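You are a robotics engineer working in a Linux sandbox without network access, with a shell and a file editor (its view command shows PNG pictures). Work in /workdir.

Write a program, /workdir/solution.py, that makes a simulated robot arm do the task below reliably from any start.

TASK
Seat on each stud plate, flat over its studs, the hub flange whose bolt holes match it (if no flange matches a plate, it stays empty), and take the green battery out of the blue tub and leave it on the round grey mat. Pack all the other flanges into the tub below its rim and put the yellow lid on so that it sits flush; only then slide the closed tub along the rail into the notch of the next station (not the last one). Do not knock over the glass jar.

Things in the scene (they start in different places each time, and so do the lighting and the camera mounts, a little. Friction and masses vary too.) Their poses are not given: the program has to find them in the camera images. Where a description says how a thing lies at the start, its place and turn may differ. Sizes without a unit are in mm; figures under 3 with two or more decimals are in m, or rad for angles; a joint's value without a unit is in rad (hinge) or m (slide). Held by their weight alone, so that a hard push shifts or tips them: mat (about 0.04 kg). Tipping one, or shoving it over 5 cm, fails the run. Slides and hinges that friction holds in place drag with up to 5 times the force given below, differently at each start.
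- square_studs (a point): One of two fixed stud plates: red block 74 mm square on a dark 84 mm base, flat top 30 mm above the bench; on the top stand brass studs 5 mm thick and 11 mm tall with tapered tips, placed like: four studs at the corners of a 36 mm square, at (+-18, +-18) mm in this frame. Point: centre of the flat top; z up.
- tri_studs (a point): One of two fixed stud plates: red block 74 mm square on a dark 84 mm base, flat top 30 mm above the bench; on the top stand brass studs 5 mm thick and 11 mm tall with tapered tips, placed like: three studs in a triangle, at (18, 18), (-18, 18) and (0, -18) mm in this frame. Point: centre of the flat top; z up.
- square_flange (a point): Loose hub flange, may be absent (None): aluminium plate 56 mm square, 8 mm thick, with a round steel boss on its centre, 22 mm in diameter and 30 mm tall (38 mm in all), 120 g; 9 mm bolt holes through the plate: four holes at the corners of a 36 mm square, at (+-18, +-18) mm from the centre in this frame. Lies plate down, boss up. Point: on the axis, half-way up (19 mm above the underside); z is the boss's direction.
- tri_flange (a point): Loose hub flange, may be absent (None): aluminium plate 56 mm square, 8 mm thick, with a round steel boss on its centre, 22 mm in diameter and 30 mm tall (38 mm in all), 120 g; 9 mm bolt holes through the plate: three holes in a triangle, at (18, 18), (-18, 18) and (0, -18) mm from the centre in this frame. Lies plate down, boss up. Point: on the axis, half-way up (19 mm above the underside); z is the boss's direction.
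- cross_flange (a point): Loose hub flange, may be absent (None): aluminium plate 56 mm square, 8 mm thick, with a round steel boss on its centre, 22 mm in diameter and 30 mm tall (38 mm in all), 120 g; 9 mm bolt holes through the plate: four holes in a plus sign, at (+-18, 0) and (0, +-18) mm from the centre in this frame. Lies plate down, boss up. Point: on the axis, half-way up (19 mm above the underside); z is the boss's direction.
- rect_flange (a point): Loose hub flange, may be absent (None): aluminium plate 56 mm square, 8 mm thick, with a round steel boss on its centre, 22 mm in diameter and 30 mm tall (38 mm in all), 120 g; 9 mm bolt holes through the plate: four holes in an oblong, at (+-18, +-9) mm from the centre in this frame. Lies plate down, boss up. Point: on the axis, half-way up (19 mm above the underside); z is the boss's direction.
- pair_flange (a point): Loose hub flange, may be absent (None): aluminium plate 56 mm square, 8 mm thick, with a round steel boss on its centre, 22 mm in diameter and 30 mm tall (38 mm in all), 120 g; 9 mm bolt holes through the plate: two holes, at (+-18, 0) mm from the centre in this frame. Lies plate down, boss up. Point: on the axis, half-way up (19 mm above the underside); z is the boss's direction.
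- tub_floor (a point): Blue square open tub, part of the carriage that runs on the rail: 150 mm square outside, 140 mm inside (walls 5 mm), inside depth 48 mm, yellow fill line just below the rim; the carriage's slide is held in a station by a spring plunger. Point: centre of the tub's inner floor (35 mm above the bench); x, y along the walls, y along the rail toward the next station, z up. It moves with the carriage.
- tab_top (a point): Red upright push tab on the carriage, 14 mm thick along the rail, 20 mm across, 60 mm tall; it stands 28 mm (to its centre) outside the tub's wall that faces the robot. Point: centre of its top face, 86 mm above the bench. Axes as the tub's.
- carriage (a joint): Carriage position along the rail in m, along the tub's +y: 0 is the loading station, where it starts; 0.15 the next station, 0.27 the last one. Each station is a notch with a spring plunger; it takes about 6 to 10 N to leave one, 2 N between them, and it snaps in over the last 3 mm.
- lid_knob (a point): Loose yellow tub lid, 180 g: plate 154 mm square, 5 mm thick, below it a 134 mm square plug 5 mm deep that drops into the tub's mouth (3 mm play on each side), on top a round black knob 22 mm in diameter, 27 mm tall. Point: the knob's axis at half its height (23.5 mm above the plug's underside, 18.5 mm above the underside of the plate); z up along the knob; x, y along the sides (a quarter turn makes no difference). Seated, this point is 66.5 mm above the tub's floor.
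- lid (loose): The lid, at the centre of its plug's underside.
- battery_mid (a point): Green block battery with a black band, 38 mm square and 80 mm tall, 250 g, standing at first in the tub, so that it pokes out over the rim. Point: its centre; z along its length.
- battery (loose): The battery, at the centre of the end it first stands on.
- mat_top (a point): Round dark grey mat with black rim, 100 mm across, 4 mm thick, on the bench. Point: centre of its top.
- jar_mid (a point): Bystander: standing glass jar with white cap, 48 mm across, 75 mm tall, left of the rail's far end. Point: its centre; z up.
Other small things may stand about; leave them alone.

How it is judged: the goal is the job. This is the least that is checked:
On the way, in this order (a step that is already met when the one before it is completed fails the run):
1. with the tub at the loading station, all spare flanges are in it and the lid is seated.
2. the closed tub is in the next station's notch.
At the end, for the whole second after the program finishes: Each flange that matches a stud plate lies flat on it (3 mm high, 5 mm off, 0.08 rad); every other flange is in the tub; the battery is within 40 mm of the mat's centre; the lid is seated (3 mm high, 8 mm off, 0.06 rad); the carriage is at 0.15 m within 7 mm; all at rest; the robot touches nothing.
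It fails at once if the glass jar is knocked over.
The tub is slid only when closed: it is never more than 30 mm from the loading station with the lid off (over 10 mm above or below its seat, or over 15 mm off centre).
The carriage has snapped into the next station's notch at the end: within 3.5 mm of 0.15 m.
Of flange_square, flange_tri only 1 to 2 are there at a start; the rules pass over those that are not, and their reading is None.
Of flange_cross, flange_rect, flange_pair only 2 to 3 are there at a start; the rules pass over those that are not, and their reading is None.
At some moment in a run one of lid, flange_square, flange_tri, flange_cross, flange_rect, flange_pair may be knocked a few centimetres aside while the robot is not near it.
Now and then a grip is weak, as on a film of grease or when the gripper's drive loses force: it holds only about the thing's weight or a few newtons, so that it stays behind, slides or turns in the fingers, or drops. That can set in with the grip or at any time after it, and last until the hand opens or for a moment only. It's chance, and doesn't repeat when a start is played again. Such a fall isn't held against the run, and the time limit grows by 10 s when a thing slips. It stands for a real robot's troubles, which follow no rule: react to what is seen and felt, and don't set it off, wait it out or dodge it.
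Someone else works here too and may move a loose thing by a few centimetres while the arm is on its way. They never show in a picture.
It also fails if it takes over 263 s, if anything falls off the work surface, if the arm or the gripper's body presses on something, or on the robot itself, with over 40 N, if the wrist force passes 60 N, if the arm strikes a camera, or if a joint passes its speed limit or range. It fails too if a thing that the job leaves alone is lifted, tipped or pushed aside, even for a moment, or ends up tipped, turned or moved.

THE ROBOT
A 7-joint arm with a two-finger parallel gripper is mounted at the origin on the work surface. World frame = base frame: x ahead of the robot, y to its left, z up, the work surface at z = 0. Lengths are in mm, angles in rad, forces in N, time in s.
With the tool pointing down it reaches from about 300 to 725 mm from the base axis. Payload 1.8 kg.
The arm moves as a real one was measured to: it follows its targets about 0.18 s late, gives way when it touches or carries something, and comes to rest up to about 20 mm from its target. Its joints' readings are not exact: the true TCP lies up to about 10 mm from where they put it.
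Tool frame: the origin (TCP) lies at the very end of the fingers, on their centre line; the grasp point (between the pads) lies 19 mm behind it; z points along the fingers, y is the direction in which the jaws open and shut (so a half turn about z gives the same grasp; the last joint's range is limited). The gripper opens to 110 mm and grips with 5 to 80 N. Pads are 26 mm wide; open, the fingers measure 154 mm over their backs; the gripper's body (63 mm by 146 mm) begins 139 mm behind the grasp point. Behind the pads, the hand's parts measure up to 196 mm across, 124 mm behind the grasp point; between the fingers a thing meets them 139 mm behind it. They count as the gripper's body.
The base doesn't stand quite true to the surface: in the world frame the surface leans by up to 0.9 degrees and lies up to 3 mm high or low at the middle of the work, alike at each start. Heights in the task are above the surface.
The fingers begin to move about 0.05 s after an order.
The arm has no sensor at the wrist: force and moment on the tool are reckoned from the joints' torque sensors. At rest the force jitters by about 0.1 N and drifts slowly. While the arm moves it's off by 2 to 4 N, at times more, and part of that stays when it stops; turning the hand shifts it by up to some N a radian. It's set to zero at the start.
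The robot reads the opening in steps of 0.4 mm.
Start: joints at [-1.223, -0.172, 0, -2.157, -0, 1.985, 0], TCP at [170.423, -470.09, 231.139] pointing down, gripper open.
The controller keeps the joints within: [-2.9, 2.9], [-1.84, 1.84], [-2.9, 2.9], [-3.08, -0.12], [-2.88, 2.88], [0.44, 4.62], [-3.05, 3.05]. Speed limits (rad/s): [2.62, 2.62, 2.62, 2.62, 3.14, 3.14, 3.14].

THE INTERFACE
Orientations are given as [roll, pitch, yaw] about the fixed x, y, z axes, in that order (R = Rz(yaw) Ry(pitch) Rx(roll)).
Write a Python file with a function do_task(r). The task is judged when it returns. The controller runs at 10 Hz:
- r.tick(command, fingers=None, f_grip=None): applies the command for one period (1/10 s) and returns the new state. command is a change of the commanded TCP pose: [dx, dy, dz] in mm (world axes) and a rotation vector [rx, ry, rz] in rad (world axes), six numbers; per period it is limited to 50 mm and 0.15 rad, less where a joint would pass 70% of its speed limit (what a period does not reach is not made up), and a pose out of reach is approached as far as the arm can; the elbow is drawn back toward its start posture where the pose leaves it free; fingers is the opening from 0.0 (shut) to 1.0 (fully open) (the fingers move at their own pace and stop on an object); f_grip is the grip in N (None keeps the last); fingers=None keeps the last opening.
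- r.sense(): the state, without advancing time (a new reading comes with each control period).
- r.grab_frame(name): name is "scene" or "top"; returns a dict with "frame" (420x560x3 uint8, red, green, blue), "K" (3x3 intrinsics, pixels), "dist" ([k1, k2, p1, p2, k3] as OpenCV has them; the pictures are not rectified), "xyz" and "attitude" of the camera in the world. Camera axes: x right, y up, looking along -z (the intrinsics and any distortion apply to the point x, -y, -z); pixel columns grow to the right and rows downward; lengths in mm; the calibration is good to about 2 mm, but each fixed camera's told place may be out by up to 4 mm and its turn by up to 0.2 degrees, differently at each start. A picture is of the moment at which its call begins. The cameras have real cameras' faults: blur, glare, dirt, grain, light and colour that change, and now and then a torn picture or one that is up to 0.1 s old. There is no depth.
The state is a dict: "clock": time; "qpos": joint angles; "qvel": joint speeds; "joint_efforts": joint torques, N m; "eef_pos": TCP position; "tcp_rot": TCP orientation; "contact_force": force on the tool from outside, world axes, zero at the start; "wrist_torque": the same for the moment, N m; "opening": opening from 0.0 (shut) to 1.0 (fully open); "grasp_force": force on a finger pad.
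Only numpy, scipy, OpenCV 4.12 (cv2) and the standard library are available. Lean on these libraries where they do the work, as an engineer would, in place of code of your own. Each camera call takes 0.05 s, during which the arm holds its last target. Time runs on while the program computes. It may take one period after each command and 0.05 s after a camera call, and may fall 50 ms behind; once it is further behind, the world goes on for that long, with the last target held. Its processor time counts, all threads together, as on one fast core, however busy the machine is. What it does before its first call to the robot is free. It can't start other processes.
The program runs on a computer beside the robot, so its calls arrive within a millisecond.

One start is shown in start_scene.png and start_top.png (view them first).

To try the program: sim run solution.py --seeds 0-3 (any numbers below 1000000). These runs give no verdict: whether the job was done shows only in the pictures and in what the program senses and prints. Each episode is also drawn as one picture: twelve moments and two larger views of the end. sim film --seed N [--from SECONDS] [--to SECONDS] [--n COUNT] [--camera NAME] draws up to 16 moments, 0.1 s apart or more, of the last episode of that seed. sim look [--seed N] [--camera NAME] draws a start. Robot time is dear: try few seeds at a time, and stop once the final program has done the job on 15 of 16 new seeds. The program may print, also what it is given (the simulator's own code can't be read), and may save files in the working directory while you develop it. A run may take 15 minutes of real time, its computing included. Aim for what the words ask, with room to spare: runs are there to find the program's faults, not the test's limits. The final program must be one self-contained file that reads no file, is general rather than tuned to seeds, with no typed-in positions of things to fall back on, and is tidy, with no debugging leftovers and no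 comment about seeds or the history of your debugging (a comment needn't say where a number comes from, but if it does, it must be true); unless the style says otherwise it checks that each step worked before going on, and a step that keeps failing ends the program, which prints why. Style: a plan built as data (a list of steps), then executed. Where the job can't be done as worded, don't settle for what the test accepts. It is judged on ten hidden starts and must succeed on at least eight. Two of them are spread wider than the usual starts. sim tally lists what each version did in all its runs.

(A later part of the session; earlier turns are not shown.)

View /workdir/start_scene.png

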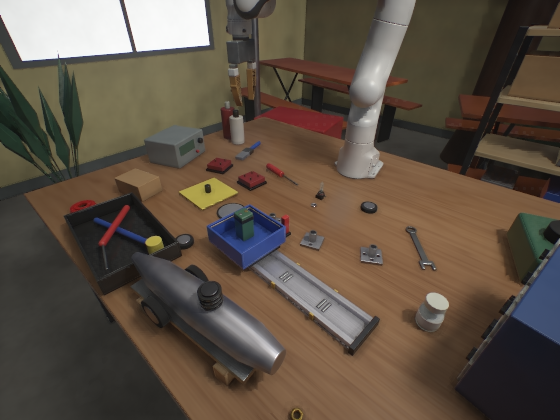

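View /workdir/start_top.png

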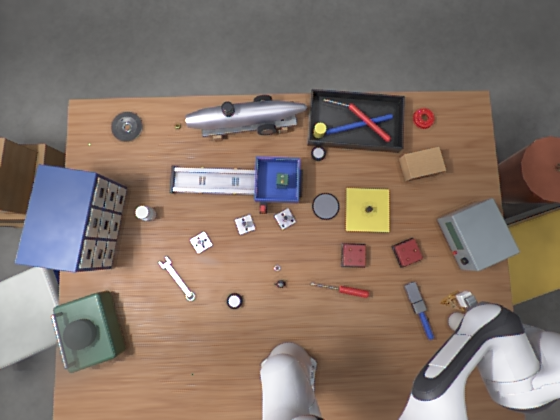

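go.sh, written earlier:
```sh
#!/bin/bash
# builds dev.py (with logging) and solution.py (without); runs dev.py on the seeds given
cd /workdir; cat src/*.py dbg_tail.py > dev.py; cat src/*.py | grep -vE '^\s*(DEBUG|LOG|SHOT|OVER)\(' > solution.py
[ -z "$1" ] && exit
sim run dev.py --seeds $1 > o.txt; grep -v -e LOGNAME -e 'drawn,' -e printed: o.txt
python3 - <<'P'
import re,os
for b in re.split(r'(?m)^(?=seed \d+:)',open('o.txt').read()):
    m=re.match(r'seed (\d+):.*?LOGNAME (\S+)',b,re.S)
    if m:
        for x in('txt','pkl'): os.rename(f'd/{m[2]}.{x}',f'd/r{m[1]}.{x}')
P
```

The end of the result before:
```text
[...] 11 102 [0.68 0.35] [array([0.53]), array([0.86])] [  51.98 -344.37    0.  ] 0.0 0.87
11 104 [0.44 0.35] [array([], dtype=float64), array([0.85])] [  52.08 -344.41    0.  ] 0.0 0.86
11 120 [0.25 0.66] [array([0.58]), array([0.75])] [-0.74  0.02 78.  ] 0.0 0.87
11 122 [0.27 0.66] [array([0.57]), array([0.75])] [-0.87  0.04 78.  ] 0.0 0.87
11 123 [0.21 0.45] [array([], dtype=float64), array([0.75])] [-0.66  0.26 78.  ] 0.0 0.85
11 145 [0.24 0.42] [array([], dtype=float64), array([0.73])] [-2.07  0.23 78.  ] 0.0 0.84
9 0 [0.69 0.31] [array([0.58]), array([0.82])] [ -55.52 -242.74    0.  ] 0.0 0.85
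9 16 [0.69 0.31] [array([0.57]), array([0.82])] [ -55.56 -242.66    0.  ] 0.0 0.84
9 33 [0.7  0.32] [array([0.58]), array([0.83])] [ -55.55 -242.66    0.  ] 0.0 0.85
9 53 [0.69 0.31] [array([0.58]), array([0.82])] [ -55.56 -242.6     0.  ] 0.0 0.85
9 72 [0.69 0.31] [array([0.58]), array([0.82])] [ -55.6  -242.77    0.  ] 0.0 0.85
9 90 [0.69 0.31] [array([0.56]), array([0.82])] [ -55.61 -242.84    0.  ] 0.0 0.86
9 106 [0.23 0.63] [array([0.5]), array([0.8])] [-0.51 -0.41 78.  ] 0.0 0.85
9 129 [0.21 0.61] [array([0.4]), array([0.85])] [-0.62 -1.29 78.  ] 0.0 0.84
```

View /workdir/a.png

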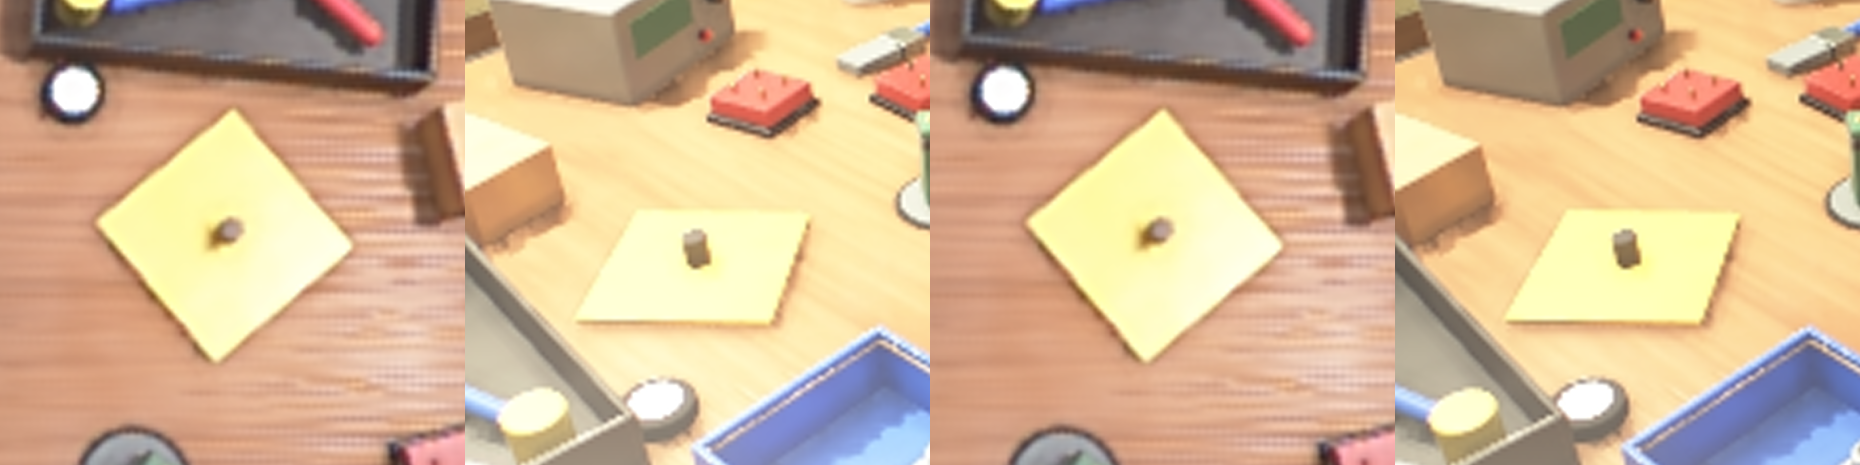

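```bash
cd /workdir && python3 - <<'P'
s=open('src/b_world.py').read()
a=s.index("    def find_lid"); b=s.index("    def find_battery")
s=s[:a]+'''    def find_lid(self):
        """The lid where it is expected, or else anywhere on the bench or on the tub."""
        guesses = [fit(self.loose["lid"], self.views)]
        if guesses[0].match < 0.8 or apart(guesses[0].pos, self.loose["lid"].pos) > 5:
            guesses += locate_lid(self.views, 0)
            guesses += [lid for lid in locate_lid(self.views, LID_SEAT)
                        if self.over_tub(lid.pos, 150)]
        return self.follow("lid", best_of(guesses, "lid")[0])

'''+s[b:]
s=s.replace('''def locate_mat(''','''def locate_lid(views, z):
    """Poses of the lid at height z; in strong light only one camera may show its colour."""
    return [fit(lid, views) for view in views
            for lid in locate(LID, [view], "yellow", z + 10, oblong(154, 154), 2, base=z)]


def locate_mat(''')
s=s.replace('''best_of(locate(LID, views, "yellow", 10, oblong(154, 154), 2), "lid")''','''best_of(locate_lid(views, 0), "lid")''')
open('src/b_world.py','w').write(s)
P
OMP_NUM_THREADS=1 python3 t13.py A110 101 11 9 D19 | sed 's/\[.*)\] //'; cat cap.py t6.py; sim run cap.py --seeds 200-223 | tail -5; ls d | grep -v '^r' | tr '\n' ' '
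```

```text
A110 0 [ -92.86 -327.06    0.  ] 0.0 0.85
A110 17 [ -92.84 -327.04    0.  ] 0.0 0.85
A110 35 [ -92.85 -327.08    0.  ] 0.0 0.85
A110 52 [ -92.84 -327.05    0.  ] 0.0 0.85
A110 72 [ -92.83 -327.07    0.  ] 0.0 0.85
A110 89 [ -92.85 -327.09    0.  ] 0.0 0.85
A110 109 [ -92.85 -327.12    0.  ] 0.0 0.85
A110 129 [ -92.88 -327.07    0.  ] 0.0 0.85
A110 148 [ -92.84 -327.04    0.  ] 0.0 0.85
A110 165 [-0.61 -0.94 78.  ] 0.0 0.88
A110 188 [-0.21  0.43 78.  ] 0.0 0.85
101 0 [ -63.2  -304.24    0.  ] 0.0 0.9
101 17 [ -63.01 -304.27    0.  ] 0.0 0.89
101 29 [ -95.21 -191.04    0.  ] 0.0 0.88
101 46 [-0.82 -1.03 78.  ] 0.0 0.9
101 59 [ -5.61 -20.8   83.09] 0.012 0.89
101 75 [ 0.5  -1.06 78.  ] 0.0 0.9
11 0 [  43.99 -342.51    0.  ] 0.0 0.8
11 17 [  44.03 -342.57    0.  ] 0.0 0.84
11 35 [  43.85 -342.55    0.  ] 0.0 0.83
11 36 [  44.16 -342.5     0.  ] 0.0 0.83
11 54 [  44.09 -342.58    0.  ] 0.0 0.85
11 70 [  44.04 -342.55    0.  ] 0.0 0.85
11 92 [  44.13 -342.49    0.  ] 0.0 0.84
11 102 [  51.21 -344.61    0.  ] 0.0 0.87
11 104 [  51.39 -344.61    0.  ] 0.0 0.86
11 120 [-0.79 -0.07 78.  ] 0.0 0.87
11 122 [-0.8   0.16 78.  ] 0.0 0.87
11 123 [-0.7  -0.11 78.  ] 0.0 0.85
11 145 [-1.76  0.1  78.  ] 0.0 0.84
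9 0 [ -55.71 -242.63    0.  ] 0.0 0.86
9 16 [ -55.83 -242.58    0.  ] 0.0 0.85
9 33 [ -55.81 -242.61    0.  ] 0.0 0.85
9 53 [ -55.8  -242.55    0.  ] 0.0 0.85
9 72 [ -55.83 -242.56    0.  ] 0.0 0.85
9 90 [ -55.9  -242.62    0.  ] 0.0 0.86
9 106 [-0.66 -0.94 78.  ] 0.0 0.86
9 129 [-0.91 -1.08 78.  ] 0.0 0.84
D19 0 [-136.16 -317.04    0.  ] 0.0 0.83
D19 14 [-136.47 -317.03    0.  ] 0.0 0.04
D19 15 [-136.45 -317.04    0.  ] 0.0 0.04
D19 16 [-136.49 -317.06    0.  ] 0.0 0.04
import pickle
def do_task(r):
    out={'top':[], 'scene':[]}
    for i in range(5):
        for c in out: out[c].append(r.grab_frame(c))
    n='cap_%.3f.pkl'%out['top'][0]['xyz'][0]; print(n)
    pickle.dump(out,open('d/'+n,'wb'))
import t2
from t2 import *
def D(*a):
    if a[0] in('plates','  batt') or a[0]=='  cand' and .76<a[2]<.96: print(*[np.round(x,2) if not isinstance(x,str) else x for x in a],end='; ')
t2.DEBUG=D;A=[]
for s in range(22):
    V=load(s);W=World(V);W.update(V)
    print('\n',s,W.flanges,W.tab_place[1].round(1),end=' ');row=[]
    for n,t in [('tub',W.tub),('ps',W.plates['square']),('pt',W.plates['tri']),('mat',W.mat)]+list(W.loose.items())[:5]:
        c=W.covers(n) if n!='tub' else [W.loose['battery']];a,b=[fit(t,[v],SHIFT if n=='mat' else PLANAR,covers=c) for v in V];row.append(np.r_[(b.pos-a.pos)[:2],100*wrap(b.yaw-a.yaw)])
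    A.append(row);print(*np.round(row,1)[:6])
print(np.mean(A,0).T,'\n',np.std(A,0).T)
seed 223: ran (1.8 s)
  peaks (forces smoothed over 0.04 s; joint_speed as a share of its limit): {'wrist_N': 0.06, 'joint_speed': 0.0}
  printed:
    cap_364.385.pkl
24 run
cap_357.880.pkl cap_358.778.pkl cap_359.134.pkl cap_360.833.pkl cap_362.061.pkl cap_364.385.pkl cap_366.382.pkl cap_370.090.pkl cap_370.852.pkl cap_373.251.pkl cap_375.993.pkl cap_376.036.pkl cap_376.990.pkl cap_380.598.pkl cap_384.963.pkl cap_385.046.pkl cap_387.934.pkl cap_389.160.pkl cap_390.214.pkl cap_392.908.pkl cap_393.922.pkl cap_394.220.pkl cap_394.779.pkl cap_395.977.pkl e1.pkl e2.pkl s0.pkl s1.pkl s10.pkl s11.pkl s12.pkl s13.pkl s14.pkl s15.pkl s16.pkl s17.pkl s18.pkl s19.pkl s2.pkl s20.pkl s21.pkl s3.pkl s4.pkl s5.pkl s6.pkl s7.pkl s8.pkl s9.pkl
```

```bash
cd /workdir && i=22; for f in d/cap_*.pkl; do mv $f d/s$i.pkl; i=$((i+1)); done; python3 - <<'P'
s=open('src/b_world.py').read()
a=s.index("    def find_lid"); b=s.index("    def find_battery")
s=s[:a]+'''    def find_lid(self):
        """The lid where it is expected, or else anywhere on the bench or on the tub."""
        lid = fit(self.loose["lid"], self.views)
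        if lid.match < 0.8 or apart(lid.pos, self.loose["lid"].pos) > 5:
            raised = [g for g in locate_lid(self.views, LID_SEAT) if self.over_tub(g.pos, 150)]
            lid, = best_of(locate_lid(self.views, 0) + raised, "lid")
        return self.follow("lid", lid)

'''+s[b:]
s=s.replace('''    return [fit(lid, views) for view in views
            for lid in locate(LID, [view], "yellow", z + 10, oblong(154, 154), 2, base=z)]
''','''    lids = [fit(lid, views) for view in views
            for lid in locate(LID, [view], "yellow", z + 10, oblong(154, 154), 2, base=z)]
    return [replace(lid, match=lid.match + contrast(lid, views)) for lid in lids]
''')
open('src/b_world.py','w').write(s)
P
cat > t14.py <<'P'
import t2
from t2 import *
def D(*a):
    if a[0] in('plates',) or a[0]=='  cand' and .76<a[2]<.96: print(*[np.round(x,2) if not isinstance(x,str) else x for x in a],end='; ')
t2.DEBUG=D;T=[];F=[]
for s in range(int(sys.argv[1]),int(sys.argv[2])):
    V=load(s)
    try: W=World(V);W.update(V)
    except StepFailed as e: print(s,'FAIL',e);continue
    print('\n',s,W.flanges,W.tab_place[1].round(1),'lid',np.array([l.match for l in locate_lid(V,0)]),'dz',np.array([fit(t,V,FREE[[0,1,2,5]],W.covers(n)).pos[2]-t.pos[2] for n,t in W.loose.items()]).round(1))
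    o=cv2.resize(V[0].image,None,fx=2,fy=2,interpolation=cv2.INTER_CUBIC)
    for n,t in [*W.loose.items(),*W.plates.items(),('mat',W.mat),('jar',W.jar),('tab',W.tab)]:
        p=(V[0].camera.project(t.corners)*2+.5).astype(np.int32);cv2.polylines(o,[cv2.convexHull(p)],True,(0,255,0));cv2.putText(o,n[:3],tuple(int(x) for x in p.min(0)-(0,3)),0,.5,(0,0,255),1)
    T.append(o[230:600,260:880])
for k in range(0,len(T),12): sheet(T[k:k+12],3,f'c{k//12}.png')
P
export OMP_NUM_THREADS=1; python3 t13.py A110 101 11 9 D19 | sed 's/\[.*)\] //' | awk 'NR%3==0 || /D19/'; python3 t14.py 22 46
```

View /workdir/c0.png

View /workdir/c1.png

```text
A110 35 [ -92.85 -327.08    0.  ] 0.0 0.85
A110 89 [ -92.85 -327.09    0.  ] 0.0 0.85
A110 148 [ -92.84 -327.04    0.  ] 0.0 0.85
101 0 [ -63.2  -304.24    0.  ] 0.0 0.9
101 46 [-0.82 -1.03 78.  ] 0.0 0.9
11 0 [  43.99 -342.51    0.  ] 0.0 0.8
11 36 [  44.16 -342.5     0.  ] 0.0 0.83
11 92 [  44.13 -342.49    0.  ] 0.0 0.84
11 120 [-0.79 -0.07 78.  ] 0.0 0.87
11 145 [-1.76  0.1  78.  ] 0.0 0.84
9 33 [ -55.81 -242.61    0.  ] 0.0 0.85
9 90 [ -55.9  -242.62    0.  ] 0.0 0.86
D19 0 [-136.16 -317.04    0.  ] 0.0 0.83
D19 14 [-136.47 -317.03    0.  ] 0.0 0.04
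D19 15 [-136.45 -317.04    0.  ] 0.0 0.04
D19 16 [-136.49 -317.06    0.  ] 0.0 0.04
plates [1.44 1.43 0.8 ]; 
 22 ['square', 'rect', 'tri', 'pair'] 43.7 lid [1.91 1.91] dz [ 0.5 -0.7 -0.2  0.1 -0.1  0. ]
plates [1.49 1.44]; 
 23 ['square', 'cross', 'pair'] 45.9 lid [ 1.88 -0.09  1.89 -0.3 ] dz [ 2.  -1.4 -0.7 -1.5 -0.4]
plates [1.41 1.37 0.77]; 
 24 ['pair', 'rect', 'square', 'tri'] 45.7 lid [1.92 1.92] dz [ 0.4 -0.1 -0.6 -0.3  0.3 -1. ]
plates [1.55 1.46 0.83]; 
 25 ['cross', 'tri', 'pair', 'square', 'rect'] 44.9 lid [1.87 1.88 0.15] dz [ 1.5 -1.4  0.2  0.3 -0.3  0.3 -0. ]
plates [1.58 1.42]; 
 26 ['tri', 'square', 'rect', 'cross'] 47.8 lid [1.88] dz [ 0.1  0.2 -0.4 -0.1  0.3 -0.9]
plates [1.48 1.41]; 
 27 ['cross', 'pair', 'tri'] 45.7 lid [1.89 1.89] dz [ 0.4 -0.7  0.1 -4.7  0. ]
plates [1.46 1.4 ]; 
 28 ['tri', 'rect', 'cross', 'pair'] 44.0 lid [ 1.87  0.07  1.87 -0.11] dz [ 0.6 -1.6  0.2 -1.1 -0.9 -0.7]
plates [1.27 1.26]; 
 29 ['cross', 'rect', 'square', 'tri', 'pair'] 44.3 lid [ 1.77  1.77 -0.06] dz [-0.7  0.1 -0.9 -0.6 -0.4 -0.2 -0.1]
plates [1.44 1.42 0.83]; 
 30 ['pair', 'cross', 'rect', 'square'] 45.0 lid [ 1.83  1.83 -0.14] dz [-0.6 -0.1 -0.5 -0.3 -0.4  0.1]
plates [1.44 1.45 0.72]; 
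 31 ['cross', 'tri', 'square', 'rect', 'pair'] 45.1 lid [ 1.87  1.87 -0.12] dz [-0.7  0.5 -7.8 -0.1  0.1 -0.4 -0.2]
plates [1.48 1.45]; 
 32 ['cross', 'tri', 'pair', 'rect', 'square'] 45.2 lid [ 1.81 -0.65  1.81] dz [-0.2 -0.4 -1.2  0.  -0.6 -0.8  0. ]
plates [1.46 1.33 0.78]; 
 33 ['square', 'tri', 'pair', 'cross'] 44.7 lid [1.87 1.87] dz [-1.1  0.4 -0.6  0.1 -0.3 -0.7]
plates [1.32 1.35 0.79]; 
 34 ['cross', 'rect', 'pair', 'tri'] 43.8 lid [ 1.9  -0.09  1.91 -0.45] dz [-0.5  0.1 -0.4 -0.8 -0.1 -0.2]
plates [1.49 1.43 0.83]; 
 35 ['rect', 'cross', 'pair', 'square'] 45.4 lid [1.77 1.77] dz [-0.8  0.1 -0.3 -0.7 -0.5 -0.9]
plates [1.63 1.61 0.81]; 
 36 ['cross', 'tri', 'square', 'rect', 'pair'] 45.4 lid [1.89 1.89] dz [ 1.7 -1.3  0.3 -0.  -0.7 -0.3  0.7]
plates [1.55 1.5  0.87]; 
 37 ['rect', 'pair', 'tri', 'square'] 45.1 lid [ 1.9   1.9  -0.03] dz [-0.2  0.3 -0.4 -0.9 -0.9 -0.5]
plates [1.36 1.35]; 
 38 ['tri', 'rect', 'cross', 'square'] 44.7 lid [ 1.85  1.85 -0.38] dz [ 1.1 -0.9 -0.1 -0.2  0.2  0.2]
plates [1.44 1.43 0.71]; 
 39 ['cross', 'square', 'pair'] 45.2 lid [ 1.92 -1.14  1.92 -1.14] dz [ 0.1 -0.7 -0.2  0.8 -0.5]
plates [1.44 1.41 0.86]; 
 40 ['tri', 'square', 'cross', 'rect', 'pair'] 44.5 lid [ 1.88  1.88 -0.24] dz [ 0.9 -0.6  0.2 -0.1 -0.3 -0.1  0.2]
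plates [1.45 1.42 0.9 ]; 
 41 ['pair', 'square', 'rect', 'cross'] 45.2 lid [ 1.89 -0.78  1.88] dz [ 0.8 -0.7 -1.  -0.5  0.1 -0.1]
plates [1.57 1.54]; 
 42 ['rect', 'square', 'pair'] 44.6 lid [ 1.75 -0.15  1.75] dz [-0.  -1.2 -0.5 -0.5 -0.9]
plates [1.45 1.44 0.72]; 
 43 ['tri', 'pair', 'cross', 'rect'] 44.9 lid [ 1.89  0.02  1.89 -0.22] dz [ 1.4 -0.6 -1.9 -0.8 -1.8 -1.9]
plates [1.5  1.45 0.81]; 
 44 ['tri', 'rect', 'pair', 'square'] 44.9 lid [1.87 1.87 0.02] dz [ 0.5  1.6 -0.8 -1.  -0.2 -0.3]
plates [1.45 1.36]; 
 45 ['pair', 'tri', 'cross', 'rect', 'square'] 44.0 lid [ 1.84  0.25  1.84 -0.16] dz [-0.3  0.4  0.1  0.1 -0.6 -0.3 -0.5]
```

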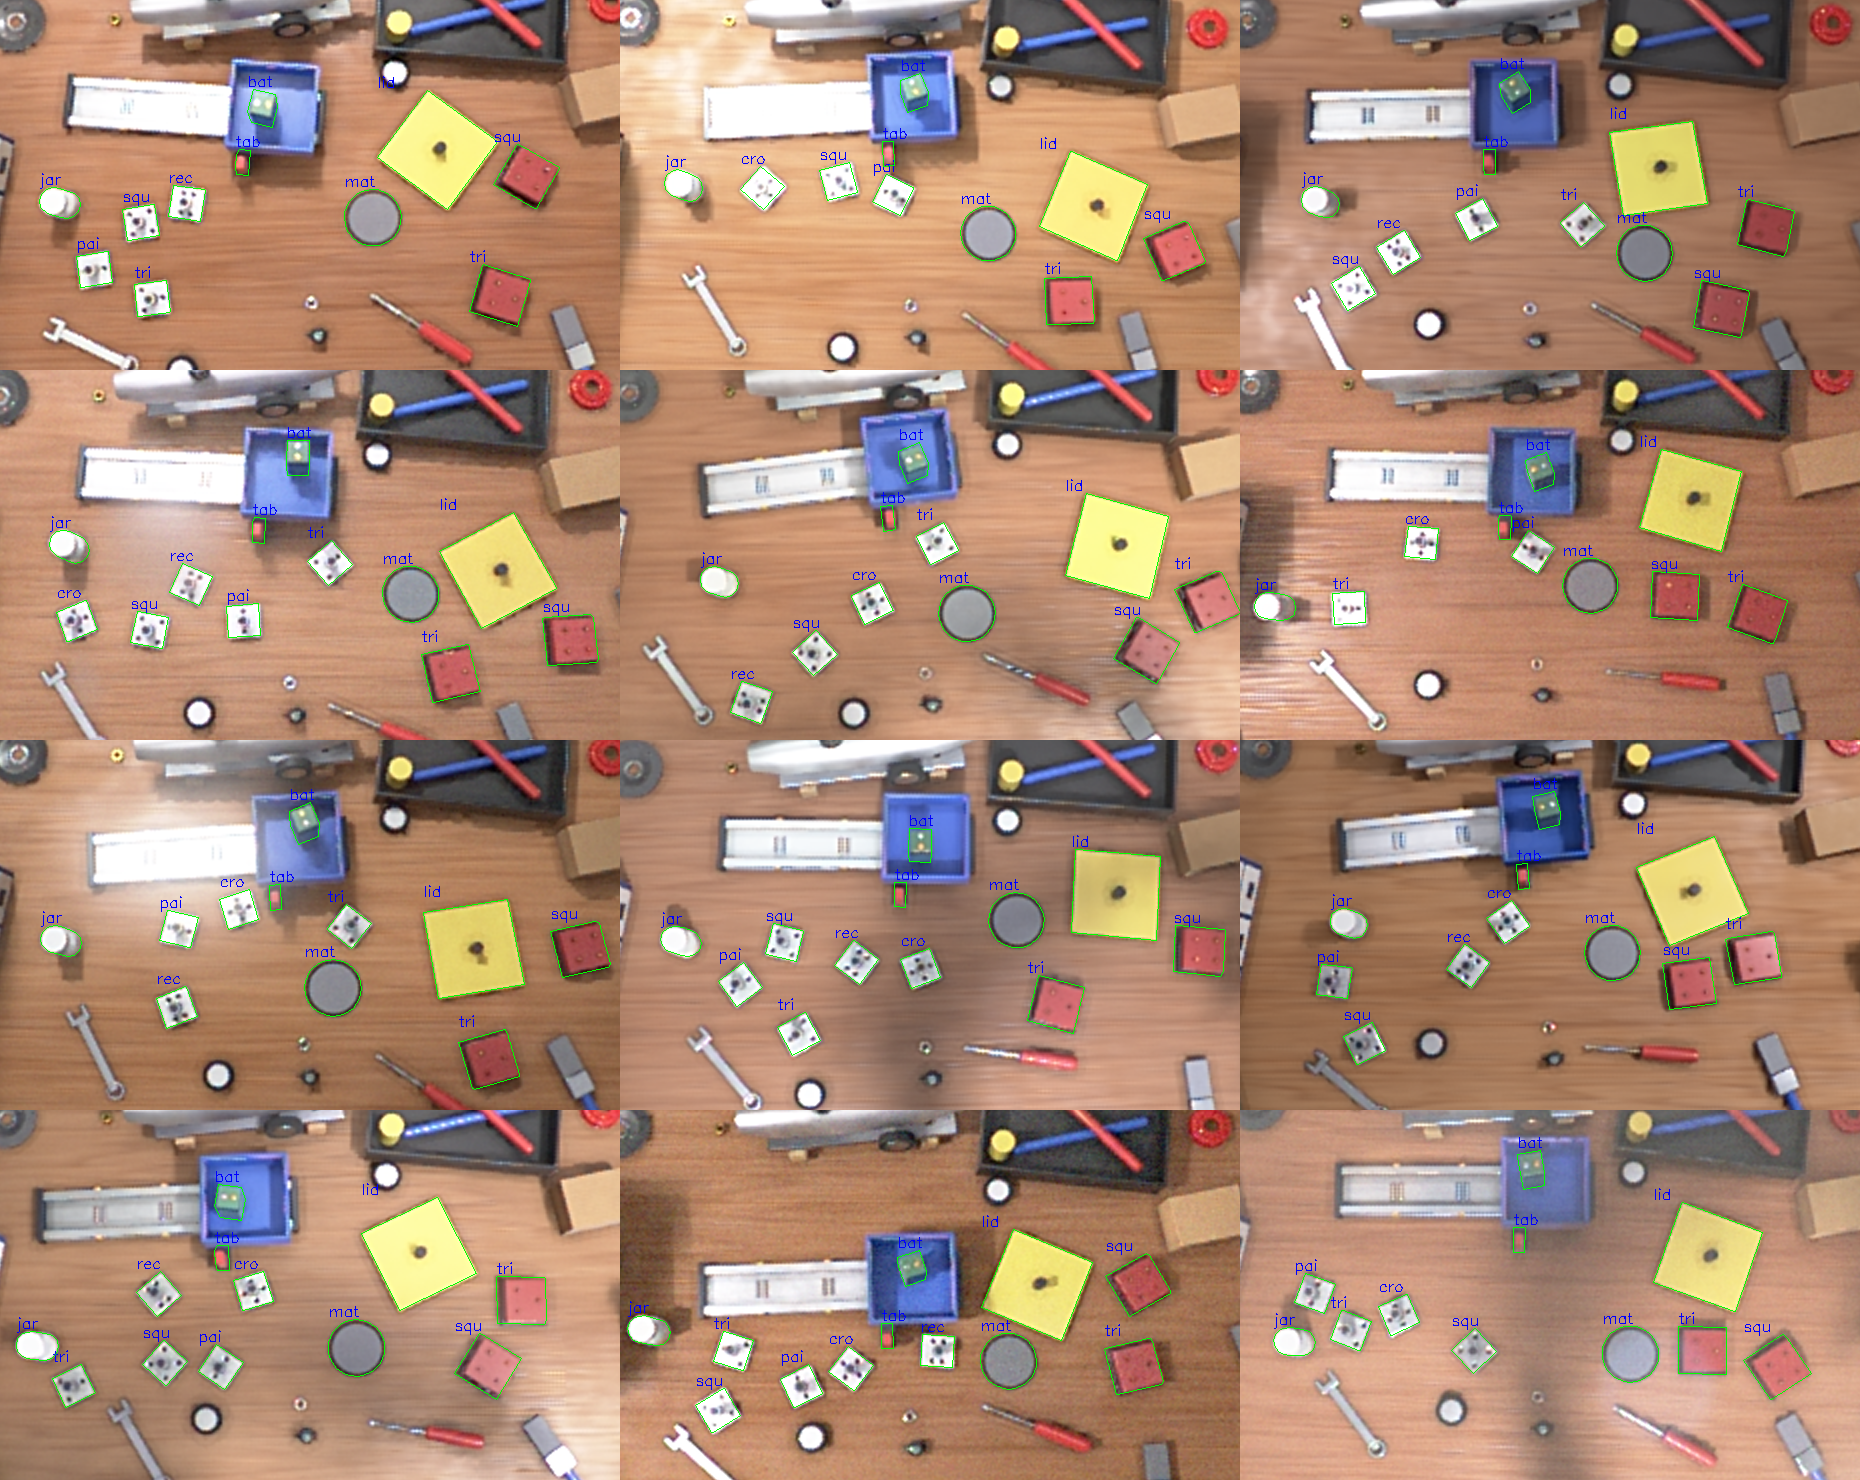

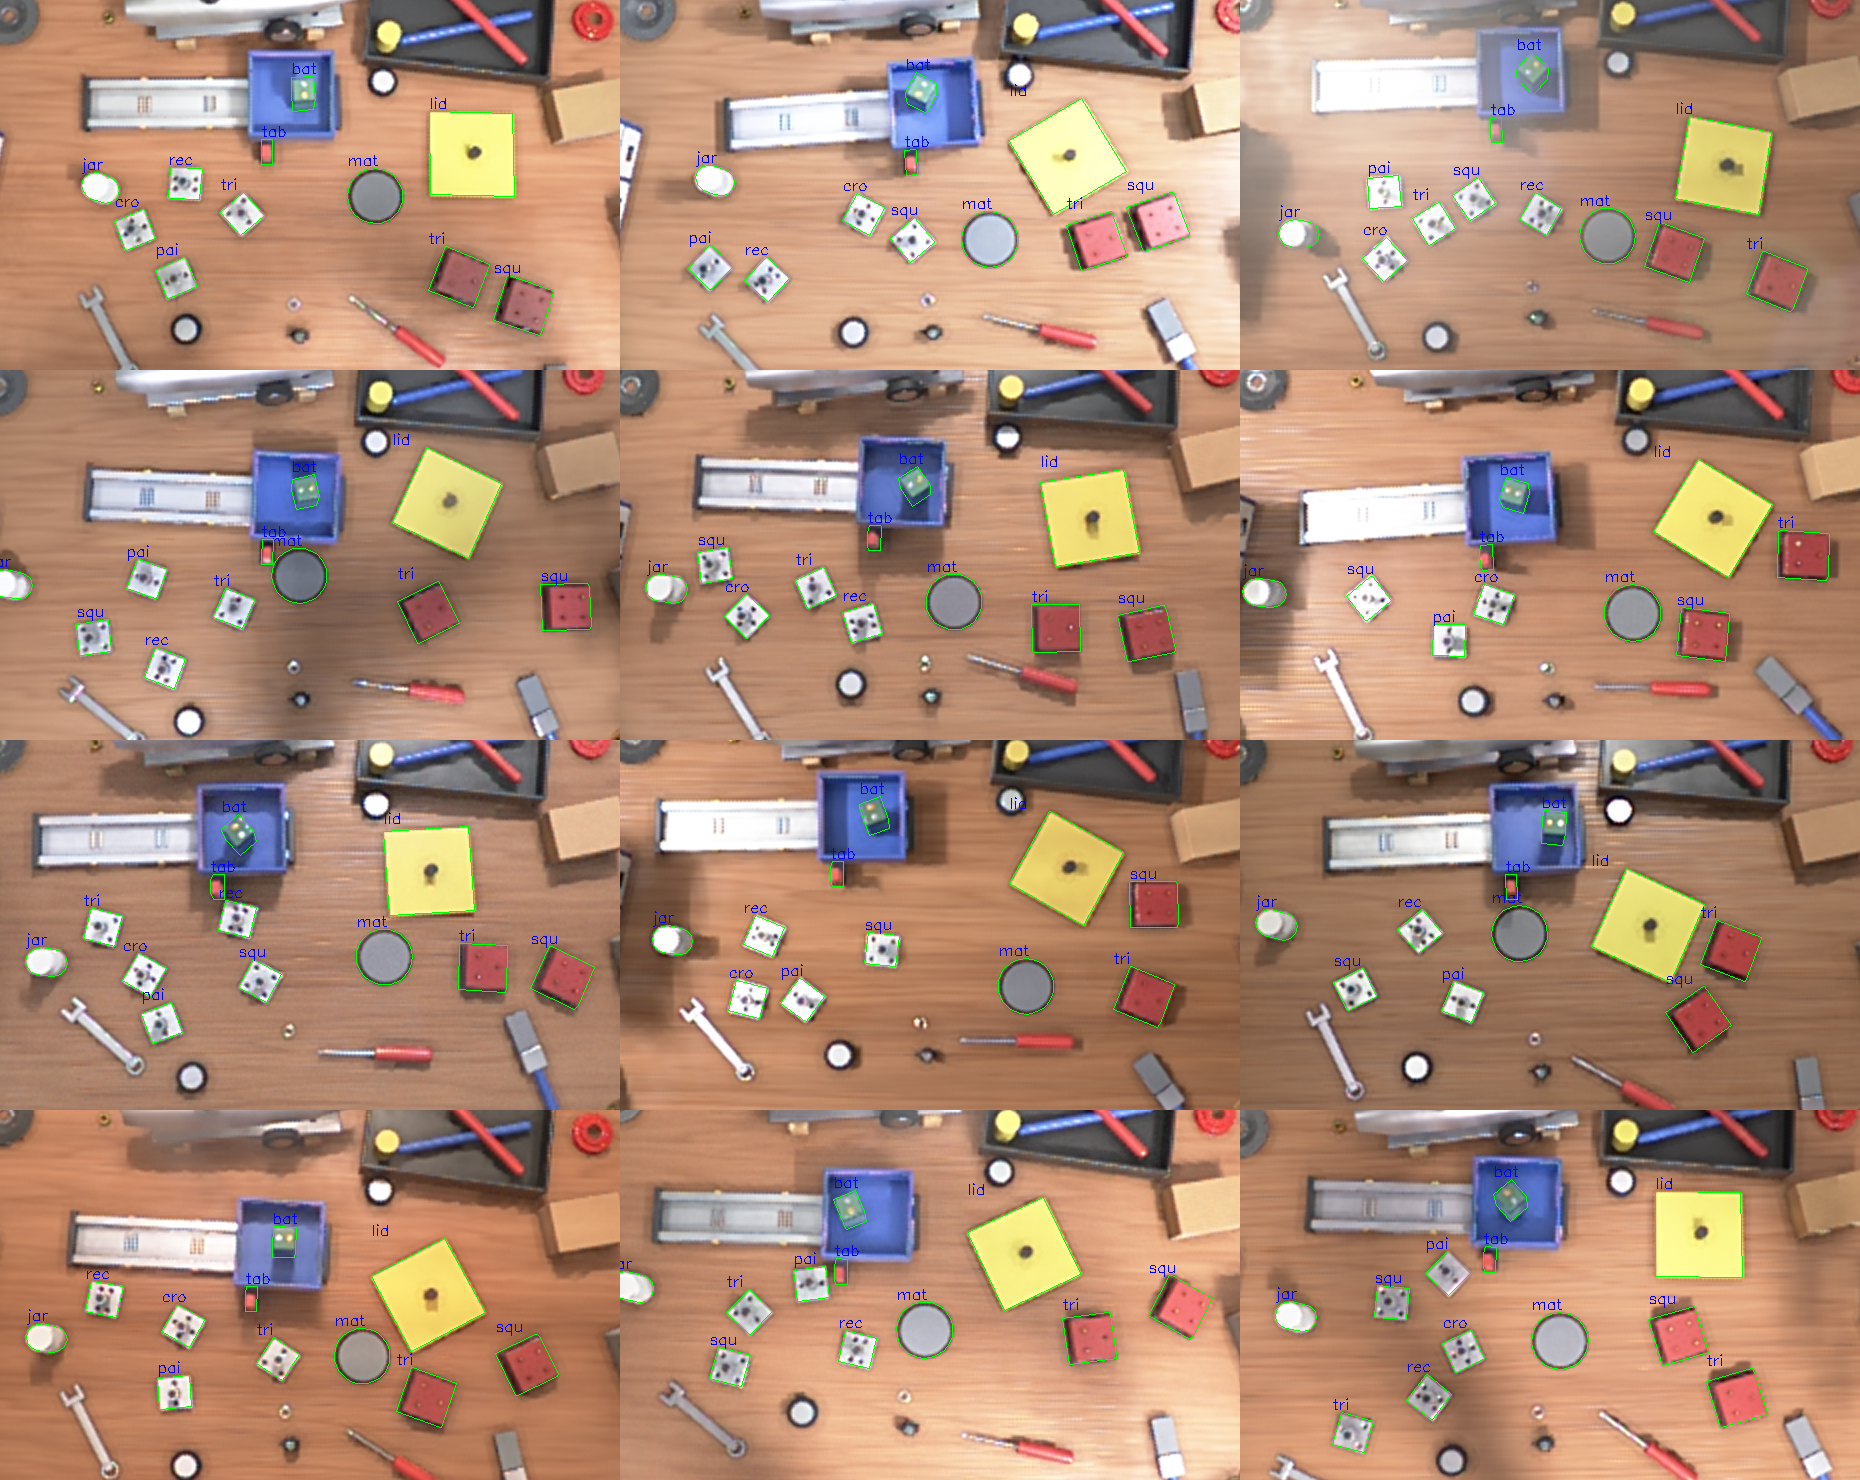

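```bash
cd /workdir && ./go.sh; awk 'length>100{print FNR": "$0}' solution.py; md5sum solution.py; sim run solution.py --seeds 112-115 | tee v4.txt | grep -v -e drawn -e printed:; python3 ends.py 112 113 114 115
```

View /workdir/b.png

```text
fa3e47f02803e6870893b2dd77391422  solution.py
seed 112: ran (148.78 s, 4.23 s of it while the program computed)
  peaks (forces smoothed over 0.04 s; joint_speed as a share of its limit): {'wrist_N': 14.86, 'joint_speed': 0.42}; upsets: ['lid knocked at 50.3 s']
      2.3 s: put the battery on the mat
     17.8 s: pack the rect flange
     35.6 s: pack the pair flange
     55.7 s: pack the cross flange
     73.2 s: seat the tri flange
     92.7 s: seat the square flange
    110.2 s: put the lid on
    127.2 s: slide the tub
    147.5 s: done, and every step checked; the tub is 149.2 mm along the rail
seed 113: ran (120.45 s, 3.05 s of it while the program computed)
  peaks (forces smoothed over 0.04 s; joint_speed as a share of its limit): {'wrist_N': 12.83, 'joint_speed': 0.36}
      2.3 s: put the battery on the mat
     17.9 s: pack the cross flange
     35.3 s: pack the pair flange
     55.3 s: seat the square flange
     74.5 s: put the lid on
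     91.4 s: slide the tub
    119.2 s: done, and every step checked; the tub is 149.4 mm along the rail
seed 114: ran (110.87 s, 3.27 s of it while the program computed)
  peaks (forces smoothed over 0.04 s; joint_speed as a share of its limit): {'wrist_N': 17.8, 'joint_speed': 0.35}; upsets: ['lid knocked at 8.4 s']
      2.3 s: put the battery on the mat
     17.8 s: pack the rect flange
     34.5 s: pack the cross flange
     52.2 s: seat the tri flange
     70.7 s: put the lid on
     86.8 s: slide the tub
    109.6 s: done, and every step checked; the tub is 150.0 mm along the rail
seed 115: ran (159.27 s, 4.07 s of it while the program computed)
  peaks (forces smoothed over 0.04 s; joint_speed as a share of its limit): {'wrist_N': 13.94, 'joint_speed': 0.37}; upsets: ['lid knocked at 32.0 s']
      2.4 s: put the battery on the mat
     17.8 s: pack the cross flange
             failed: it slipped out of the fingers
     29.9 s: pack the cross flange
     48.8 s: pack the pair flange
     65.6 s: pack the rect flange
             failed: it slipped out of the fingers
     78.6 s: pack the rect flange
     98.5 s: seat the square flange
    118.8 s: put the lid on
    135.1 s: slide the tub
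    158.0 s: done, and every step checked; the tub is 150.0 mm along the rail
4 run
```

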